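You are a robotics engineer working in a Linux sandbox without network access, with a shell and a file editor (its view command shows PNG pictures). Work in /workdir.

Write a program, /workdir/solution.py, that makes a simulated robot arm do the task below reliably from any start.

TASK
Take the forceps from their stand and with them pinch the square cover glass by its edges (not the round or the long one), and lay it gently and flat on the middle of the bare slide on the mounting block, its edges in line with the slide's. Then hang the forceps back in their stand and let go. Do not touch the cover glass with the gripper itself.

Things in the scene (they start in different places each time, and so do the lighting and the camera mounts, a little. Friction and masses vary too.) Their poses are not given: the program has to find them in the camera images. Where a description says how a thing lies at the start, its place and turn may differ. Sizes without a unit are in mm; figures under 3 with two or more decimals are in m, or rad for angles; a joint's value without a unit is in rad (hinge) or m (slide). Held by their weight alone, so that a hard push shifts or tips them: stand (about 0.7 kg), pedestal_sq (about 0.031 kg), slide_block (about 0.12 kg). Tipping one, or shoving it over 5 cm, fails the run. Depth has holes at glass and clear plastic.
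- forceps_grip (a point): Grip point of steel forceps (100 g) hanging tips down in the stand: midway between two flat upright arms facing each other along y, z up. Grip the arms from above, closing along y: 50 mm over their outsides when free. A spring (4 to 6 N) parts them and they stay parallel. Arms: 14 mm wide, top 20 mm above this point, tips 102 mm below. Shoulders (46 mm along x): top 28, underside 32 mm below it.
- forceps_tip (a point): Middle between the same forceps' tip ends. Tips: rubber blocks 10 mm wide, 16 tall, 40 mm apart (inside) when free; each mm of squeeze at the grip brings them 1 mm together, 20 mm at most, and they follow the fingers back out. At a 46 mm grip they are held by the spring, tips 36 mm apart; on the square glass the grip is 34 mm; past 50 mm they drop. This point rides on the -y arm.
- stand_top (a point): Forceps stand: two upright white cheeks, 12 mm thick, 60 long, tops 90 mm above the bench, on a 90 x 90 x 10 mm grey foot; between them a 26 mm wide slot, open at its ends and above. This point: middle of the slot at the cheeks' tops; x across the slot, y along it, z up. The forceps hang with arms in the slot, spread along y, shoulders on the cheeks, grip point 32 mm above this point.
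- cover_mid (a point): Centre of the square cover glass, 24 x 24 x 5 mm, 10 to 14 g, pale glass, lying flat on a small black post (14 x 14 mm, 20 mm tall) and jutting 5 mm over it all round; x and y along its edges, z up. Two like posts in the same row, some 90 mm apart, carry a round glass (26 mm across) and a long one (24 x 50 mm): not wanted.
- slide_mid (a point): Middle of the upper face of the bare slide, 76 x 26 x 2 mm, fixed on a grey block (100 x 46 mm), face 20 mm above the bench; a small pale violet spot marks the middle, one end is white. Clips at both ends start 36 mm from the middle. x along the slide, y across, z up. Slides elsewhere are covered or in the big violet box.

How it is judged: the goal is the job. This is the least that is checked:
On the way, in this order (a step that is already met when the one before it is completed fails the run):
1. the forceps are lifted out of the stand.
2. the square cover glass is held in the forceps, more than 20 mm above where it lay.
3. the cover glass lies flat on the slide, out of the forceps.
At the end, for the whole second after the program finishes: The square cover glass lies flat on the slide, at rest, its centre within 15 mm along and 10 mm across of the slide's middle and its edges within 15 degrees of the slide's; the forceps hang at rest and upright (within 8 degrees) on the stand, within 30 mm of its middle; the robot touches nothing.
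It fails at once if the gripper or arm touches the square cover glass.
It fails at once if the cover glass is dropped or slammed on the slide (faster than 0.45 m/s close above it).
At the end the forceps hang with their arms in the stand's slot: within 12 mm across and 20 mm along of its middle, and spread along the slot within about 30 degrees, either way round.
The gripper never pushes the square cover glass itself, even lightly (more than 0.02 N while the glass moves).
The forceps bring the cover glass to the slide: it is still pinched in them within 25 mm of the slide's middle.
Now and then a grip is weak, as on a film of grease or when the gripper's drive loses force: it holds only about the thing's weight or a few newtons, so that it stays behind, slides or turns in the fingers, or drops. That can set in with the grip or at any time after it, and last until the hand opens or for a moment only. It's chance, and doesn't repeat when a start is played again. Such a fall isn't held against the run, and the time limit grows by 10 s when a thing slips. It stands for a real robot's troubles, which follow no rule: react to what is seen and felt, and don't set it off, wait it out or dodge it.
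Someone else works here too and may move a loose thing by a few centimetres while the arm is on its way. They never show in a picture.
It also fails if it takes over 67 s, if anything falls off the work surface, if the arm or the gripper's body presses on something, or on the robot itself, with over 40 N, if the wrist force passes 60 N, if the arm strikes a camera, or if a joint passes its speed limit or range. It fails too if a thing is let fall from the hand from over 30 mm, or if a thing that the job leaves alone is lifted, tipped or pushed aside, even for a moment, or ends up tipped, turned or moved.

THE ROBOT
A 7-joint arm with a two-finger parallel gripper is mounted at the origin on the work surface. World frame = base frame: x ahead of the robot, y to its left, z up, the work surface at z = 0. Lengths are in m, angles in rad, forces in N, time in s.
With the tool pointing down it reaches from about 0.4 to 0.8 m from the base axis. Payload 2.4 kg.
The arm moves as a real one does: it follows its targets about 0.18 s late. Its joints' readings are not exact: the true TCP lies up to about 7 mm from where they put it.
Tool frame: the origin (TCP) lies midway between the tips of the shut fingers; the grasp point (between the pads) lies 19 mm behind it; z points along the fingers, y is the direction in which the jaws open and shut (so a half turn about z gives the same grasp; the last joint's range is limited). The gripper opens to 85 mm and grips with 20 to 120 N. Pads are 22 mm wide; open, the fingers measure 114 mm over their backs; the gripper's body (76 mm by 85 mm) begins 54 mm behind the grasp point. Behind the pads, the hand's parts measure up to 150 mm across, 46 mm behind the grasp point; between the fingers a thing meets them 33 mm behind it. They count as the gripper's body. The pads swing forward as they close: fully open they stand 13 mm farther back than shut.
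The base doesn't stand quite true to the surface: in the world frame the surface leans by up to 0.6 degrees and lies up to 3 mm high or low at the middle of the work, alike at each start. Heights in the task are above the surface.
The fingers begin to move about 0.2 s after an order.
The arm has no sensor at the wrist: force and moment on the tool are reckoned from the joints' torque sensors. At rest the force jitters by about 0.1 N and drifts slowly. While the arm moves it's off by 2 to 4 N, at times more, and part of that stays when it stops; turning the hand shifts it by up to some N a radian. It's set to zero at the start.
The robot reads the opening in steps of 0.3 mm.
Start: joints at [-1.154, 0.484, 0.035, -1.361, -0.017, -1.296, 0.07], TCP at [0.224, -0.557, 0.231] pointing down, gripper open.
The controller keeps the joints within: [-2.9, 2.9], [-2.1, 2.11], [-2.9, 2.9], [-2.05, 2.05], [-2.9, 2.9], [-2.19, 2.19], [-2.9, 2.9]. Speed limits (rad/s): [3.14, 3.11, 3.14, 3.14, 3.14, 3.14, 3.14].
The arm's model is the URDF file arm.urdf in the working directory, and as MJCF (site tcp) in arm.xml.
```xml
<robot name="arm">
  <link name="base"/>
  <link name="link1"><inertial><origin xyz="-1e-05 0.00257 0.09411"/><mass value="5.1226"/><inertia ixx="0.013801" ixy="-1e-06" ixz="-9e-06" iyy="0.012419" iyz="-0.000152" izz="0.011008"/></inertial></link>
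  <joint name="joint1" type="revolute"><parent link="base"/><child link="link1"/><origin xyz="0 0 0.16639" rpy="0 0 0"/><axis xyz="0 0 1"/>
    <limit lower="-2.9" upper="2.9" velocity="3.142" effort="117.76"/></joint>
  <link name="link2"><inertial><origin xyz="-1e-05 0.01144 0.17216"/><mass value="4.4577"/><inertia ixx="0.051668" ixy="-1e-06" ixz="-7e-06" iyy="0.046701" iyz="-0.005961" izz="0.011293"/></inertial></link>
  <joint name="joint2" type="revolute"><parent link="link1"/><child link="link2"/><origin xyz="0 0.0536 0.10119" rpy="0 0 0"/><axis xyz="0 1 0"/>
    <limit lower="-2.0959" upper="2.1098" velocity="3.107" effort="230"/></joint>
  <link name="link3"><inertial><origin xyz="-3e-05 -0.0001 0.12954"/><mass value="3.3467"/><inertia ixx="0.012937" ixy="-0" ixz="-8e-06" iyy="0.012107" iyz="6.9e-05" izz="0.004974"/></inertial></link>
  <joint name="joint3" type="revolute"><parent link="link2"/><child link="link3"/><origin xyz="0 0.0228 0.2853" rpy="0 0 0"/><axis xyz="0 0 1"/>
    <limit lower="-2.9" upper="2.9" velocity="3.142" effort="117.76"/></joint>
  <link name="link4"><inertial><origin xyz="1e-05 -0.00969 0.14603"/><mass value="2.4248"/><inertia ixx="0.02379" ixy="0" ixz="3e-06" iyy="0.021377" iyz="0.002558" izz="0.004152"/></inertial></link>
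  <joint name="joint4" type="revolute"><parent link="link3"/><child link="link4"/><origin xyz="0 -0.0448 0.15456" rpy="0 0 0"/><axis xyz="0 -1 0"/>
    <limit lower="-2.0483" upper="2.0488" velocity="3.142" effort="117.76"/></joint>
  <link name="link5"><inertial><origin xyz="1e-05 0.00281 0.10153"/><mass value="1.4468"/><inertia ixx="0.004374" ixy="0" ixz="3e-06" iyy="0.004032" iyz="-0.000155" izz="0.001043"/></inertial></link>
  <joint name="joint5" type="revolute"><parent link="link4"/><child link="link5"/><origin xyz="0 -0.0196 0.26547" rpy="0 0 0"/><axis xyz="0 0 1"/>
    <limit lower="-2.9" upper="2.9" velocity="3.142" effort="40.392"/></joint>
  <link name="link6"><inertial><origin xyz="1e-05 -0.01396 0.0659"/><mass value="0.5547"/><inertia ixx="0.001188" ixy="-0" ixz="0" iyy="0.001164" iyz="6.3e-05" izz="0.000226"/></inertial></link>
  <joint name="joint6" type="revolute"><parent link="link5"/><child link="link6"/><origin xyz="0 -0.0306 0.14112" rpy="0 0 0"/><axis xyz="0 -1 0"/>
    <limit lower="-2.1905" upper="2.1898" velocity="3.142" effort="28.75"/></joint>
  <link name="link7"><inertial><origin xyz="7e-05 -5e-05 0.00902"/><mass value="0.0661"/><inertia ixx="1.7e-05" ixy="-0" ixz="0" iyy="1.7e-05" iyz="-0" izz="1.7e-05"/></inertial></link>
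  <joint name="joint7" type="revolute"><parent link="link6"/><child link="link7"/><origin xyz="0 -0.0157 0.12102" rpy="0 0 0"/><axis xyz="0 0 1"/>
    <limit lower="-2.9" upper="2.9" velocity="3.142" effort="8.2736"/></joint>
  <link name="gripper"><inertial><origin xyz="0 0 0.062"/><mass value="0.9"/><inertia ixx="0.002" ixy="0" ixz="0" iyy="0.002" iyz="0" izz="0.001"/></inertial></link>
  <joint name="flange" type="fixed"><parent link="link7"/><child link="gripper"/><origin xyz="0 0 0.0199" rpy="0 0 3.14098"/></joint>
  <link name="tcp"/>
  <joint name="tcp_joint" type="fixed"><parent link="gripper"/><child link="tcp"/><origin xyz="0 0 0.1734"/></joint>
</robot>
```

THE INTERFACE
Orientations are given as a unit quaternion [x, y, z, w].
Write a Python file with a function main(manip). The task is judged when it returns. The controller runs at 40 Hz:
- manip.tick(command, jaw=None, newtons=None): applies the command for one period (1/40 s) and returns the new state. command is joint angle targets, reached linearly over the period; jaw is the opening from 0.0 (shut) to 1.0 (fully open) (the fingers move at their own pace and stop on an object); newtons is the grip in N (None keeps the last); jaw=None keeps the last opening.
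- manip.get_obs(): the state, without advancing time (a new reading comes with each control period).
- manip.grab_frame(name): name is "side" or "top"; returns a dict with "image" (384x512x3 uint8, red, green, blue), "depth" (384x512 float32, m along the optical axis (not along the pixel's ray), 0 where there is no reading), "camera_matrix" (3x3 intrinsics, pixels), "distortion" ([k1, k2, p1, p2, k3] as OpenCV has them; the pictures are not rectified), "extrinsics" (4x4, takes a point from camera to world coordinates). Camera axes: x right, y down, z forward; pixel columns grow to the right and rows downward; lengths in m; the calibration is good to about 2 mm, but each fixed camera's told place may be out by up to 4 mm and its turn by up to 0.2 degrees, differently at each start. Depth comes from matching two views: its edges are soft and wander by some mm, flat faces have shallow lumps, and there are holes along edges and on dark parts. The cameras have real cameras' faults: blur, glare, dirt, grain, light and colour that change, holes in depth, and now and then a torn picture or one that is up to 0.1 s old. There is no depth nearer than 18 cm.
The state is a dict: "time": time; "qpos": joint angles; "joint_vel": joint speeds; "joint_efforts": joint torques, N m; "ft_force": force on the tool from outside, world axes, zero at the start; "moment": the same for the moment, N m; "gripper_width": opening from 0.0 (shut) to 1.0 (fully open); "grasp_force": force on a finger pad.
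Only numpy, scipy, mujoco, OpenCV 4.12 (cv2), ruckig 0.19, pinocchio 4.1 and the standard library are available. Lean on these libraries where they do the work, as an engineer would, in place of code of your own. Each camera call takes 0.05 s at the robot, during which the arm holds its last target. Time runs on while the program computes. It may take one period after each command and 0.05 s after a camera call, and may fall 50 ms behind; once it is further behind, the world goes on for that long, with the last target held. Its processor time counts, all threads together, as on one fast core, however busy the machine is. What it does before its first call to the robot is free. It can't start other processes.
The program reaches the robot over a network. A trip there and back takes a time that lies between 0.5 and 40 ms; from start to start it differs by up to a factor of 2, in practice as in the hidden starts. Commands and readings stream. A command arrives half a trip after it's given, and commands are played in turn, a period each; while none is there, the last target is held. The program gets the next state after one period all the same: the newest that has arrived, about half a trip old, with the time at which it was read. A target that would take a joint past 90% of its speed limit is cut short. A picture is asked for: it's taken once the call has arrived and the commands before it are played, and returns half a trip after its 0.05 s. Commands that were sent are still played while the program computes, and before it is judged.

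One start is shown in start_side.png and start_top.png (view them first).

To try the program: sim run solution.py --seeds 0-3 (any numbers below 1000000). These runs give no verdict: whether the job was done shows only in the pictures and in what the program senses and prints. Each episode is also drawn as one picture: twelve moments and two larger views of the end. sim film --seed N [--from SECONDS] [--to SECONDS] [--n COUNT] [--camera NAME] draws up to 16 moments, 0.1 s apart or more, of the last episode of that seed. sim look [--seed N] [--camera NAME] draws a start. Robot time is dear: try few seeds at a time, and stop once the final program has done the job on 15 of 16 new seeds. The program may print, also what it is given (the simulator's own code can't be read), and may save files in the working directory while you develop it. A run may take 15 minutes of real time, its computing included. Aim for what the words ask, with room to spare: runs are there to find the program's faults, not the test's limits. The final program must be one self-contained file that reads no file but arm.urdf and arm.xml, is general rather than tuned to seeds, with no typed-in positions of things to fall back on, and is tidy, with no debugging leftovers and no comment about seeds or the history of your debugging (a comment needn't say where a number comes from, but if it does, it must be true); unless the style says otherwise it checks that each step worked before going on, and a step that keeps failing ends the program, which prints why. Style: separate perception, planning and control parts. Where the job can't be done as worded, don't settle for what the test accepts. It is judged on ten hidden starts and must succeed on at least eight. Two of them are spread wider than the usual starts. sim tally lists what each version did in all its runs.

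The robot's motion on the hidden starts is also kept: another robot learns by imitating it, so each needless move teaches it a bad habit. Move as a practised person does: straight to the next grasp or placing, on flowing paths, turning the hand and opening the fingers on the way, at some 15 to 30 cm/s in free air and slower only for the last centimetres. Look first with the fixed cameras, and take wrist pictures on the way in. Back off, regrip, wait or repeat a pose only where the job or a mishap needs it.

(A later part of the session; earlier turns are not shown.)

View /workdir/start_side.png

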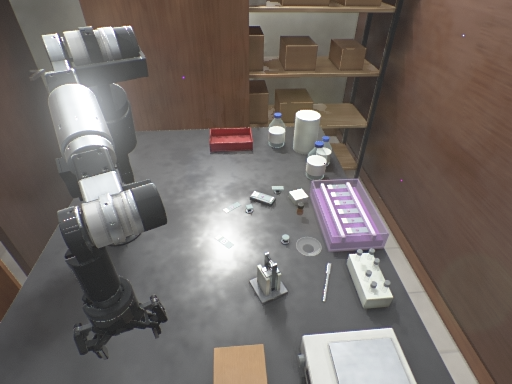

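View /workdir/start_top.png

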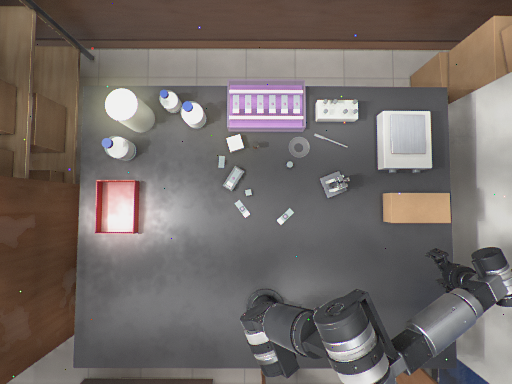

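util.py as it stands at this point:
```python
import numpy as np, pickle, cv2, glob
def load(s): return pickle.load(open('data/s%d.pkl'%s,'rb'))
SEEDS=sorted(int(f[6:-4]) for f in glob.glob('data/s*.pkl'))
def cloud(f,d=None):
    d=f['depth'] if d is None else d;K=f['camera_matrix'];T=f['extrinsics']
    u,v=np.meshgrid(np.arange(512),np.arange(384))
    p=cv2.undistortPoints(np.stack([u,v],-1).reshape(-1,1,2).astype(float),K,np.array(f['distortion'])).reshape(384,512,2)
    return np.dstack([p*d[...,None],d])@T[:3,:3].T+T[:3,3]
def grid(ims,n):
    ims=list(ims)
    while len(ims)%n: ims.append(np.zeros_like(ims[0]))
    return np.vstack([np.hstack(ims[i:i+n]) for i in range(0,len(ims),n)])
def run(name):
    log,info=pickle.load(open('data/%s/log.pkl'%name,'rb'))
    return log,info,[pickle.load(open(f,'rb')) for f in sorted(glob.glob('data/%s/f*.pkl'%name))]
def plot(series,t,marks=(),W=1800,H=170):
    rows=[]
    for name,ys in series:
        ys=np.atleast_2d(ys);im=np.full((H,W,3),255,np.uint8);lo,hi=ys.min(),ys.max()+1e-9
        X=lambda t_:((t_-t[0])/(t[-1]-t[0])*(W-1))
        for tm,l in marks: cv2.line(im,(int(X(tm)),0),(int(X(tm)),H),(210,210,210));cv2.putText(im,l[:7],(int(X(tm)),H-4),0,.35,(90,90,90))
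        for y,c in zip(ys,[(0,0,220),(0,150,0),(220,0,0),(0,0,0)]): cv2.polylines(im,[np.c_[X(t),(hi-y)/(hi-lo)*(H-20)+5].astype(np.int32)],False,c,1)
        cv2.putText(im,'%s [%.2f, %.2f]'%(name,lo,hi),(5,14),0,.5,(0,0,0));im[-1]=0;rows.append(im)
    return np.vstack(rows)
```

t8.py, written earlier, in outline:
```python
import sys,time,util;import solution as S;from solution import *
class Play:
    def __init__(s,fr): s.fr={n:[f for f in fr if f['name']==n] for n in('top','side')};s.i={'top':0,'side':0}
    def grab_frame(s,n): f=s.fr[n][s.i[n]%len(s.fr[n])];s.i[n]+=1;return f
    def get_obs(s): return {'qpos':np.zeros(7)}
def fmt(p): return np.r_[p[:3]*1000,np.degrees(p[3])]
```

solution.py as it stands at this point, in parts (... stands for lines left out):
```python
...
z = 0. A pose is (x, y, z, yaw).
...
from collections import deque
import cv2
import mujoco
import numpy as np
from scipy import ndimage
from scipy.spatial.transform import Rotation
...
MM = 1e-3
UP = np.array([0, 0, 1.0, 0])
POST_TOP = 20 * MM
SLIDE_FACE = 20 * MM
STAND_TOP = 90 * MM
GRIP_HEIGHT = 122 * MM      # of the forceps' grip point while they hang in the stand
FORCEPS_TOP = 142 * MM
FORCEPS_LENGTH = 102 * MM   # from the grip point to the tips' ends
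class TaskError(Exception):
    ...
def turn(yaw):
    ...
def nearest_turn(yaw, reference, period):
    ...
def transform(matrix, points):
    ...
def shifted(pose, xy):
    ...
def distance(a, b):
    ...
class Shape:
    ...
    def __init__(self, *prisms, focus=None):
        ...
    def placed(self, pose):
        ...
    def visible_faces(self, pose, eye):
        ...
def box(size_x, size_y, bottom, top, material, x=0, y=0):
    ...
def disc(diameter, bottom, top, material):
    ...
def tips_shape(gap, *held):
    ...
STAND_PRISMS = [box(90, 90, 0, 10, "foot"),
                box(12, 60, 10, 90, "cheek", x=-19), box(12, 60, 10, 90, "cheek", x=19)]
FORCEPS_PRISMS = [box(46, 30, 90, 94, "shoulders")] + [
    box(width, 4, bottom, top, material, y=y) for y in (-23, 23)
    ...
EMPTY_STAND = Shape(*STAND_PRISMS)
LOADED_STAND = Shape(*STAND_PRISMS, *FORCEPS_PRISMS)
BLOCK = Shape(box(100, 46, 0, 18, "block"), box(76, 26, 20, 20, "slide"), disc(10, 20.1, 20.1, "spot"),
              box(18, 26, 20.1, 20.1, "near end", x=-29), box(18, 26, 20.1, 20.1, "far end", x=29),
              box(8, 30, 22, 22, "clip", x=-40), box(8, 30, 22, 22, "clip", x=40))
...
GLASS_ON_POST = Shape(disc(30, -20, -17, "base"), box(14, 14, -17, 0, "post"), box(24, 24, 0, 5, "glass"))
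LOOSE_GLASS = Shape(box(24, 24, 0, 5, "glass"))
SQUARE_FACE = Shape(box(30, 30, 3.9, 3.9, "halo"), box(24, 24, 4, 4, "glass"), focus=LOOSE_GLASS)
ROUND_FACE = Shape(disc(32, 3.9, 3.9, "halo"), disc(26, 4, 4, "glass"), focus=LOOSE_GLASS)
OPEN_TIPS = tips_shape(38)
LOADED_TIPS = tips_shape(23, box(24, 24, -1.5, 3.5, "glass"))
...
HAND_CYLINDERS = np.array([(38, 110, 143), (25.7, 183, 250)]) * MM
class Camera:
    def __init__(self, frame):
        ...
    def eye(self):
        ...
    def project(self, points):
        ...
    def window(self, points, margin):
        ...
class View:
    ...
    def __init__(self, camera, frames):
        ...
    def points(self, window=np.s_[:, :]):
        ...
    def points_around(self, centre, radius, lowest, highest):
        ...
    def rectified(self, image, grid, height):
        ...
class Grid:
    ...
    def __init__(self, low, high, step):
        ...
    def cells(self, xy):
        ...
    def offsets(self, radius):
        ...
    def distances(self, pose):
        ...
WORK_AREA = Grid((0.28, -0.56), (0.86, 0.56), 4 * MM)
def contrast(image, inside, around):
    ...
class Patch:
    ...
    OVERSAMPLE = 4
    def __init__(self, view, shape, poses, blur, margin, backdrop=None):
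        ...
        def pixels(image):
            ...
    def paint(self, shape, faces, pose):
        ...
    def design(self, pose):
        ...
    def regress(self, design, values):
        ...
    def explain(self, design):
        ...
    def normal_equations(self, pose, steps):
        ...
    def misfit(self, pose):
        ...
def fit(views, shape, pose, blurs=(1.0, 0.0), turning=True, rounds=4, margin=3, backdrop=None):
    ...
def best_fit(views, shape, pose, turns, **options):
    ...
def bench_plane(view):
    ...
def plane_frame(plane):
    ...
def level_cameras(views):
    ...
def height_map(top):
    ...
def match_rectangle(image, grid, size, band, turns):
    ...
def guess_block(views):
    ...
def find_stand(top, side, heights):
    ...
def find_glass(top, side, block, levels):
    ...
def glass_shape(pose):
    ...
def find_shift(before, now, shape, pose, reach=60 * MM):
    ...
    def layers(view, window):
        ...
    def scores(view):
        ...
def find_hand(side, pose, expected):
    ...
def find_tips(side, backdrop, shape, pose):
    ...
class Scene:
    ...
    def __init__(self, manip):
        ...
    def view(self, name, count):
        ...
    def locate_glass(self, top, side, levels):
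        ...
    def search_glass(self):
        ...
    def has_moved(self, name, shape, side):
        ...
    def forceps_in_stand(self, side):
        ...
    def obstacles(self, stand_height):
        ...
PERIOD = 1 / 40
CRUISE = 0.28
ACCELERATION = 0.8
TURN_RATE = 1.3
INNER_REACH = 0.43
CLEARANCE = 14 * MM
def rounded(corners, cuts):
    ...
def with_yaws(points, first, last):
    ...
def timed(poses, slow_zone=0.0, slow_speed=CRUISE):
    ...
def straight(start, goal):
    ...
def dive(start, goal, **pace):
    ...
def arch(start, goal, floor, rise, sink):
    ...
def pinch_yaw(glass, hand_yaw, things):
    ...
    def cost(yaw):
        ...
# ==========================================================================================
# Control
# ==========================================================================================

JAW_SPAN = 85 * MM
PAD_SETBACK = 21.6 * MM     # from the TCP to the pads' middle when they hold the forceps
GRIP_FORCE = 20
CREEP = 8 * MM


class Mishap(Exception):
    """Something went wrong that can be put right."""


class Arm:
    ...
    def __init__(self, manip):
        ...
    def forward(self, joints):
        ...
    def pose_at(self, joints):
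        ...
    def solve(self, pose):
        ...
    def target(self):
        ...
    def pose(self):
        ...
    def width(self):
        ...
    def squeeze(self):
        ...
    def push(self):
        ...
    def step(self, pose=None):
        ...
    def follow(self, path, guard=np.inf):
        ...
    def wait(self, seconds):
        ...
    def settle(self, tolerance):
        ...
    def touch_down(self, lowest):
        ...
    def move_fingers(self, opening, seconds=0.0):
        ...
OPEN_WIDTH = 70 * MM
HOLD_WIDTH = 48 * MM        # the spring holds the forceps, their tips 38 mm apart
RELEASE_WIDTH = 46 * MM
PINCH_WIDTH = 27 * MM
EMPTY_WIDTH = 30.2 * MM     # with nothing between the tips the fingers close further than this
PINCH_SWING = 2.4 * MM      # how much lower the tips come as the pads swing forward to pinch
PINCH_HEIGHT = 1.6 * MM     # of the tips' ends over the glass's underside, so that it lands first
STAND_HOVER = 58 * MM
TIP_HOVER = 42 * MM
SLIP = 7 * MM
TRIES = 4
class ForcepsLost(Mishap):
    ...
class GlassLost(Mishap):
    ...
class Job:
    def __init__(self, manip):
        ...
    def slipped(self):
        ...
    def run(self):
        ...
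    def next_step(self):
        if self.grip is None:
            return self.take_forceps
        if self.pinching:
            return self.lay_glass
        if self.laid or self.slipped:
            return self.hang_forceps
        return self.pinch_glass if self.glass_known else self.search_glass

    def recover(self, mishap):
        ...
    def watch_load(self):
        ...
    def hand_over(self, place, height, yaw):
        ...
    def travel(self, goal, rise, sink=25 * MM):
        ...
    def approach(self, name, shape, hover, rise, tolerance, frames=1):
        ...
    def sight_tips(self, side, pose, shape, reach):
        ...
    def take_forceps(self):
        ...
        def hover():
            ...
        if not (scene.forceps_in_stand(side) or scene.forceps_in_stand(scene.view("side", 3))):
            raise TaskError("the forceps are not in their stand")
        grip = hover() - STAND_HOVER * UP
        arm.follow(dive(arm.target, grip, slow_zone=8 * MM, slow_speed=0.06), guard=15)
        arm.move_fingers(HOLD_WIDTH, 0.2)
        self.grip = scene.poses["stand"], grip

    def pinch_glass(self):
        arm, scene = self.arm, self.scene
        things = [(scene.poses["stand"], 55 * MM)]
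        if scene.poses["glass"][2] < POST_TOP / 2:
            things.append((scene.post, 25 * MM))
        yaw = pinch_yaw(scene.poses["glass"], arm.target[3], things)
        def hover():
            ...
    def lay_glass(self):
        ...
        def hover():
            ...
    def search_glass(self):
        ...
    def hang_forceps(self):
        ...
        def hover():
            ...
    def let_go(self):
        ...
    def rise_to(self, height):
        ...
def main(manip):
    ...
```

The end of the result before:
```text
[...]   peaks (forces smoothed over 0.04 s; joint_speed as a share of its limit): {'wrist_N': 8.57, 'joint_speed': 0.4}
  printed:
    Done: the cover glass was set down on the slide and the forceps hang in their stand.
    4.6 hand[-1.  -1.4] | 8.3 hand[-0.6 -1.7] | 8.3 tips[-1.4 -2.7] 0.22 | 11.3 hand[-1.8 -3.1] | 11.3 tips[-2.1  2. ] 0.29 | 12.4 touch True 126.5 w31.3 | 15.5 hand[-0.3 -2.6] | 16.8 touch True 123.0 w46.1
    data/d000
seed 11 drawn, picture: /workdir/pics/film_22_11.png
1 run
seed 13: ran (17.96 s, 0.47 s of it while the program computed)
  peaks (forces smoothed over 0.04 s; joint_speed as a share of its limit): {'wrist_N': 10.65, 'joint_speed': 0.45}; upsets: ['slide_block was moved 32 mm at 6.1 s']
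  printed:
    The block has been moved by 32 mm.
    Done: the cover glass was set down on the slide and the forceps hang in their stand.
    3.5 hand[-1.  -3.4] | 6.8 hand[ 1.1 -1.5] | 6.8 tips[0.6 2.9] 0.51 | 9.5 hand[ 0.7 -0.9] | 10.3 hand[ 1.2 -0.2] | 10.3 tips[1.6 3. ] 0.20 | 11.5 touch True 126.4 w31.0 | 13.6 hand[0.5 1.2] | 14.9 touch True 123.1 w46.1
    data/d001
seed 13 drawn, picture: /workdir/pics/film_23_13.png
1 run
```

```bash
cd /workdir; cat > rv.py <<'E'
import sys,util;from solution import *
ims=[];plots=[]
for name in sys.argv[1:]:
    log,info,fr=util.run(name)
    class M:
        def get_obs(s): return log[0][3]
    arm=Arm(M());arm.bench=info['bench']
    t=np.array([l[3]['time'] for l in log]);marks=[(t[i],log[i][0]) for i in range(len(log)) if i==0 or log[i][0]!=log[i-1][0]]
    P=np.array([arm.pose_at(l[3]['qpos']) for l in log]);C=np.array([arm.pose_at(l[1]) for l in log]);g=lambda k:np.array([l[3][k] for l in log])
    sp=np.r_[0,np.linalg.norm(np.diff(P[:,:3],axis=0),axis=1)/np.maximum(np.diff(t),1e-3)]
    F=g('ft_force')[:,2];push=np.r_[np.zeros(7),[F[i]-F[i-7:i-4].mean() for i in range(7,len(F))]]
    plots.append(util.plot([('z',[P[:,2]*1e3,C[:,2]*1e3]),('speed',sp),('Fz,push',[F,push]),('w,gf',[g('gripper_width')*85,g('grasp_force')])],t,marks,H=130))
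    V={}
    for tag in('start','end'):
      for k,n in enumerate(('top','side')):
        Fr=[f for f in fr if f['tag']==tag and f['name']==n] or [f for f in fr if f['name']==n][-1:];c=Camera(Fr[0]);c.pose=info['cams'][k];V[tag,n]=View(c,Fr),np.mean([f['image'] for f in Fr],0).astype(np.uint8)[...,::-1].copy()
    def crop(key,p,R,z):
        v,I=V[key];u,w=v.camera.project(p[:3]+(0,0,z)).astype(int);I=cv2.resize(I[w-R:w+R,u-R:u+R],(240,240),interpolation=cv2.INTER_CUBIC);return cv2.normalize(I,None,0,255,cv2.NORM_MINMAX)
    row=[crop(('start','top'),info['glass'],10,0),crop(('end','top'),info['block'],17,.02),crop(('end','side'),info['block'],18,.02),crop(('end','side'),info['stand'],30,.07)]
    cv2.putText(row[0],name,(3,16),0,.6,(0,255,255));ims+=row
cv2.imwrite('z1.png',np.vstack(plots[:3]));cv2.imwrite('z2.png',util.grid(ims,8))
E
python3 rv.py d000 d001
```

View /workdir/z1.png

View /workdir/z2.png

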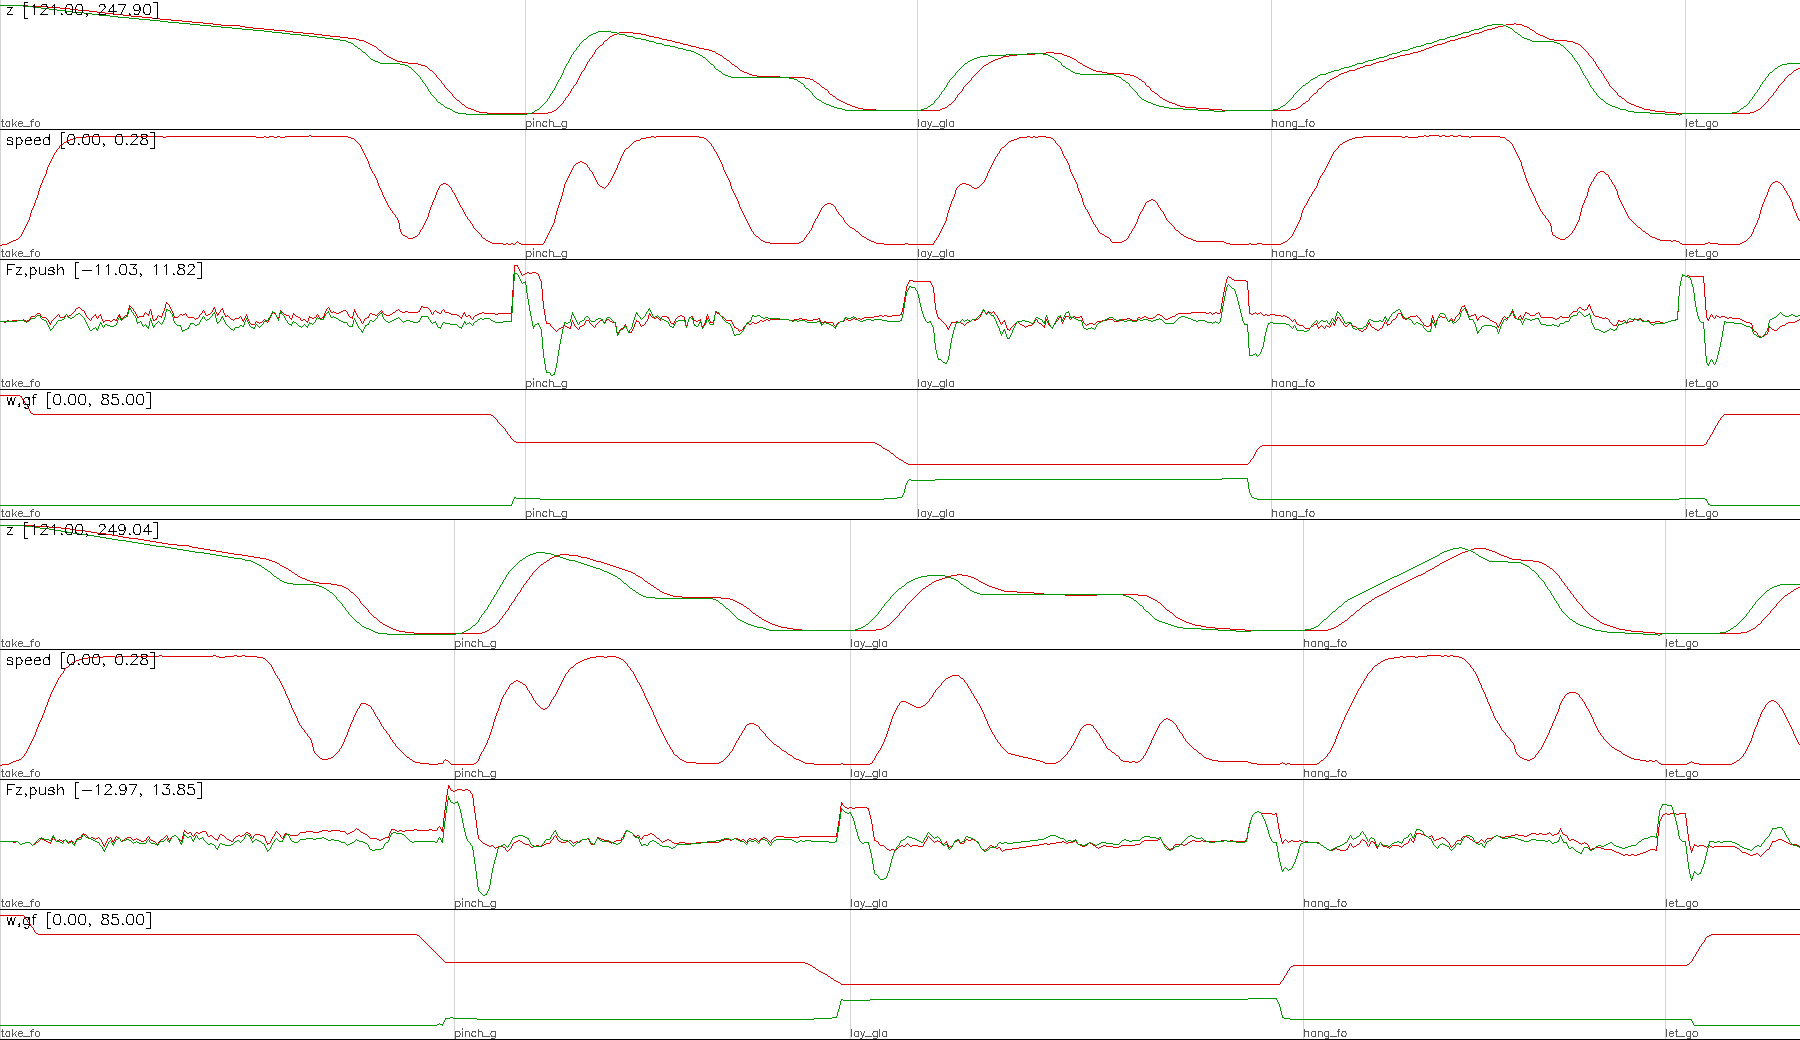

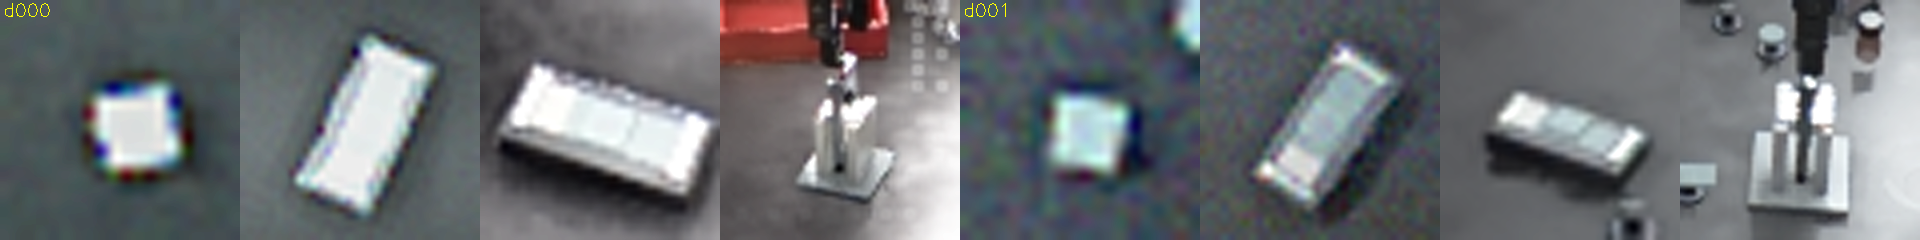

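```bash
cd /workdir; sed -i 's/^CREEP = 8 \* MM/CREEP = 6 * MM/' solution.py; cat > go.sh <<'E'
for s in "$@"; do sim run dev.py --seeds $s | grep -v -E "drawn|^1 run|printed" | sed 's/(forces smoothed.*limit)//'; done
E
bash go.sh 100 101 102 103 104 105 106 107; python3 rv.py d00{2..9}
```

View /workdir/z2.png

```text
seed 100: ran (20.68 s, 0.42 s of it while the program computed)
  peaks : {'wrist_N': 10.34, 'joint_speed': 0.42}
    Done: the cover glass was set down on the slide and the forceps hang in their stand.
    4.9 hand[ 0.4 -2.9] | 8.5 hand[-0.6 -5.3] | 8.5 tips[-1.9 -0.5] 0.23 | 11.9 hand[-1.4 -5.4] | 11.9 tips[-2.2 -2.8] 0.21 | 13.2 touch True 126.0 w31.3 | 16.4 hand[ 0.7 -5. ] | 17.7 touch True 123.1 w46.1
    data/d002
seed 101: ran (18.22 s, 0.38 s of it while the program computed)
  peaks : {'wrist_N': 9.43, 'joint_speed': 0.31}
    Done: the cover glass was set down on the slide and the forceps hang in their stand.
    2.6 hand[-0.4 -5.1] | 6.6 hand[ 2.9 -2.1] | 6.6 tips[-1.1 -0.3] 0.10 | 9.6 hand[ 3.9 -3.4] | 9.6 tips[-2.1  1.5] 0.12 | 10.8 touch True 126.0 w31.3 | 14.0 hand[ 1.4 -2.1] | 15.3 touch True 123.0 w46.1
    data/d003
seed 102: ran (20.1 s, 0.4 s of it while the program computed)
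  peaks : {'wrist_N': 9.82, 'joint_speed': 0.55}; upsets: ['slide_block was moved 26 mm at 2.4 s']
    The block has been moved by 27 mm.
    Done: the cover glass was set down on the slide and the forceps hang in their stand.
    4.5 hand[ 3.1 -1.1] | 8.0 hand[ 4.6 -2.3] | 8.0 tips[-2.   4.4] 0.13 | 11.1 hand[ 2.7 -3.3] | 11.8 hand[ 4. -4.] | 11.8 tips[-4.7 -1.5] 0.15 | 13.0 touch True 126.6 w31.0 | 15.8 hand[ 4.4 -3.9] | 17.1 touch True 123.0 w46.1
    data/d004
seed 103: ran (12.62 s, 0.42 s of it while the program computed)
  peaks : {'wrist_N': 8.59, 'joint_speed': 0.42}; upsets: ['slide_block was moved 18 mm at 6.3 s']
    The block has been moved by 18 mm.
    Stopped: a place is out of the arm's reach.
    3.1 hand[-3.1 -0.1] | 7.0 hand[-0.8  2.9] | 7.0 tips[1.8 2.7] 0.19 | 9.9 hand[-1.1  2.7] | 10.6 hand[-1.   4.1] | 10.6 tips[0.7 2.1] 0.21
    data/d005
seed 104: ran (19.35 s, 0.46 s of it while the program computed)
  peaks : {'wrist_N': 8.03, 'joint_speed': 0.38}
    Done: the cover glass was set down on the slide and the forceps hang in their stand.
    4.6 hand[-0.9 -0.3] | 8.0 hand[-1.7 -0.4] | 8.0 tips[-0.5 -1.9] 0.47 | 11.2 hand[-2.  -0.7] | 11.2 tips[0.7 2.9] 0.17 | 12.5 touch True 126.0 w31.3 | 15.1 hand[-0.9 -1. ] | 16.4 touch True 123.0 w46.1
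    data/d006
seed 105: ran (21.07 s, 0.47 s of it while the program computed)
  peaks : {'wrist_N': 9.08, 'joint_speed': 0.21}; upsets: ['slide_block was moved 29 mm at 10.9 s']
    The block has been moved by 29 mm.
    Done: the cover glass was set down on the slide and the forceps hang in their stand.
    4.4 hand[ 2.4 -3.4] | 7.6 hand[ 2.6 -3.2] | 7.6 tips[-2.7 -1.7] 1.00 | 11.6 hand[-0.4 -3.1] | 12.4 hand[-1.3 -3.9] | 12.4 tips[-4.4 -2.4] 0.36 | 13.5 touch True 127.3 w31.0 | 16.7 hand[ 1.1 -4.7] | 18.1 touch True 123.0 w46.1
    data/d007
seed 106: ran (18.19 s, 0.42 s of it while the program computed)
  peaks : {'wrist_N': 9.12, 'joint_speed': 0.38}
    Done: the cover glass was set down on the slide and the forceps hang in their stand.
    3.0 hand[-1.1 -4.7] | 7.3 hand[ 1.1 -2.9] | 7.3 tips[-0.2 -0.3] 0.16 | 9.9 hand[ 2.3 -3. ] | 9.9 tips[-0.   0.8] 0.22 | 11.0 touch True 127.0 w31.6 | 13.9 hand[ 1.6 -2.5] | 15.2 touch True 123.2 w46.1
    data/d008
seed 107: ran (19.72 s, 0.38 s of it while the program computed)
  peaks : {'wrist_N': 8.48, 'joint_speed': 0.48}
    Done: the cover glass was set down on the slide and the forceps hang in their stand.
    4.5 hand[ 1.1 -4.4] | 8.5 hand[-1.2 -5.1] | 8.5 tips[0.9 1.9] 0.26 | 11.4 hand[-1.2 -4. ] | 11.4 tips[ 0.9 -2.9] 0.29 | 12.7 touch True 126.4 w30.6 | 15.4 hand[ 0.7 -5.9] | 16.8 touch True 123.0 w46.1
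    data/d009
```

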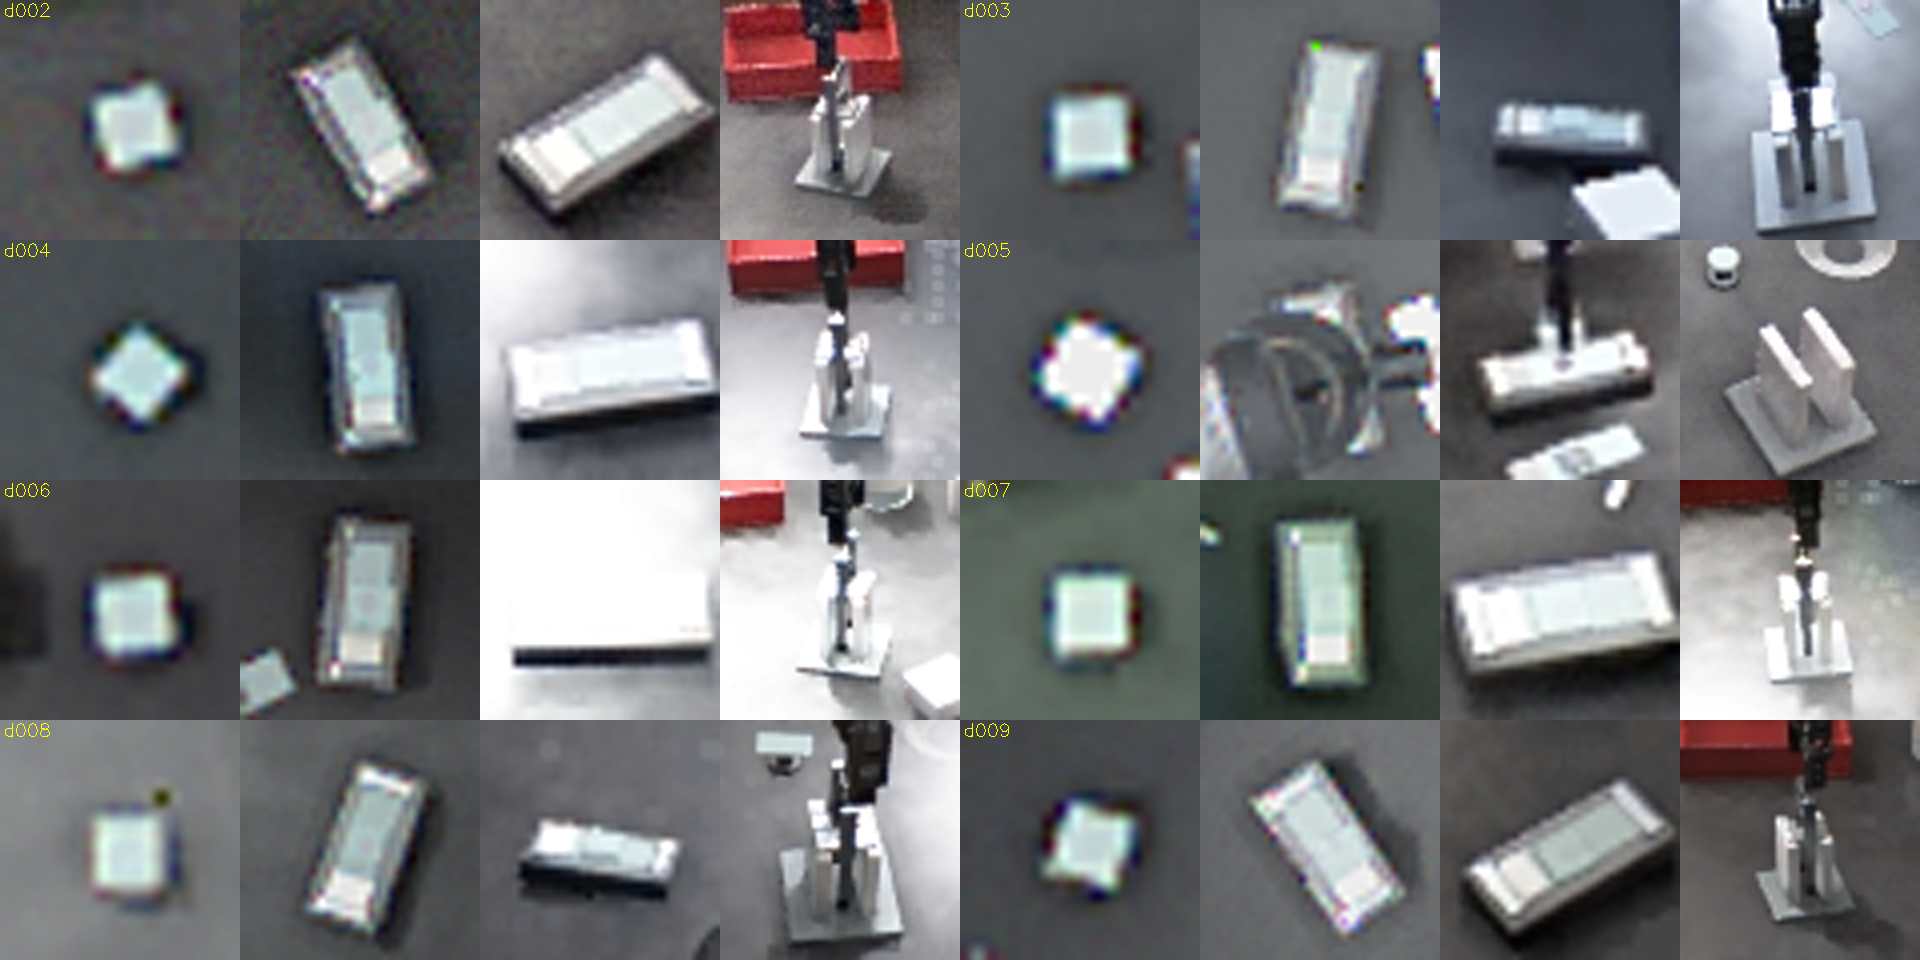

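```bash
cd /workdir; cat > t9.py <<'E'
import util;from solution import *
import solution as S
np.set_printoptions(precision=3,suppress=True,linewidth=200)
log,info,fr=util.run('d005');print(info['block'],np.hypot(*info['block'][:2]),log[-1][1])
class M:
    def get_obs(s): return log[-1][3]
arm=Arm(M());arm.model.jnt_range[:]*=2;q0=arm.joints.copy();p=arm.target
for q3 in (-1,-.7,-.4,-.2,0.035,.2,.4,.7,1):
    arm.joints=q0.copy()
    for a in np.linspace(q0[2],q3,30): arm.joints[2]=a;arm.joints=arm.solve(p)
    print(q3,arm.joints)
from t8 import Play
ims=[]
for name in ['d00%d'%i for i in range(10)]:
    log,info,fr=util.run(name);sc=Scene(Play([f for f in fr if f['tag']=='start']));arm.bench=sc.bench
    F=[f for f in fr if f['tag']=='pinch_glass'];v=View(sc.cameras['side'],F);p=arm.pose_at(F[-1]['obs']['qpos']);ax=shifted(p,find_hand(v,p,np.zeros(2)))-.102*UP
    q,m=find_tips(v,sc.backdrop,OPEN_TIPS,ax);u,w=v.camera.project(ax[:3]).astype(int)
    I=cv2.resize(v.grey[w-16:w+20,u-14:u+14].astype(np.uint8),None,fx=13,fy=13,interpolation=cv2.INTER_CUBIC);I=cv2.cvtColor(I,cv2.COLOR_GRAY2BGR)
    for c in v.camera.project(OPEN_TIPS.placed(q)): cv2.circle(I,tuple(((c-(u-14,w-16)+.5)*13).astype(int)),2,(0,0,255),-1)
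    cv2.putText(I,'%s %.2f'%(name,m),(3,16),0,.6,(0,255,255));ims.append(I)
cv2.imwrite('z1.png',util.grid(ims,5))
E
python3 t9.py
```

View /workdir/z1.png

```text
[0.405 0.095 0.    0.185] 0.41589881755054586 [ 0.273  0.211  0.035 -2.045 -0.011 -0.878  0.13 ]
-1 [ 1.054  0.597 -1.    -1.817  0.576 -1.052 -0.352]
-0.7 [ 0.884  0.408 -0.7   -1.869  0.313 -0.977 -0.138]
-0.4 [ 0.653  0.29  -0.4   -1.927  0.137 -0.951  0.005]
-0.2 [ 0.483  0.235 -0.2   -1.967  0.057 -0.945  0.071]
0.035 [ 0.275  0.186  0.035 -2.014 -0.008 -0.942  0.13 ]
0.2 [ 0.127  0.158  0.2   -2.046 -0.039 -0.94   0.164]
0.4 [-0.052  0.13   0.4   -2.084 -0.062 -0.939  0.198]
0.7 [-0.32   0.094  0.7   -2.136 -0.075 -0.935  0.239]
1 [-0.582  0.063  1.    -2.178 -0.066 -0.93   0.272]
```

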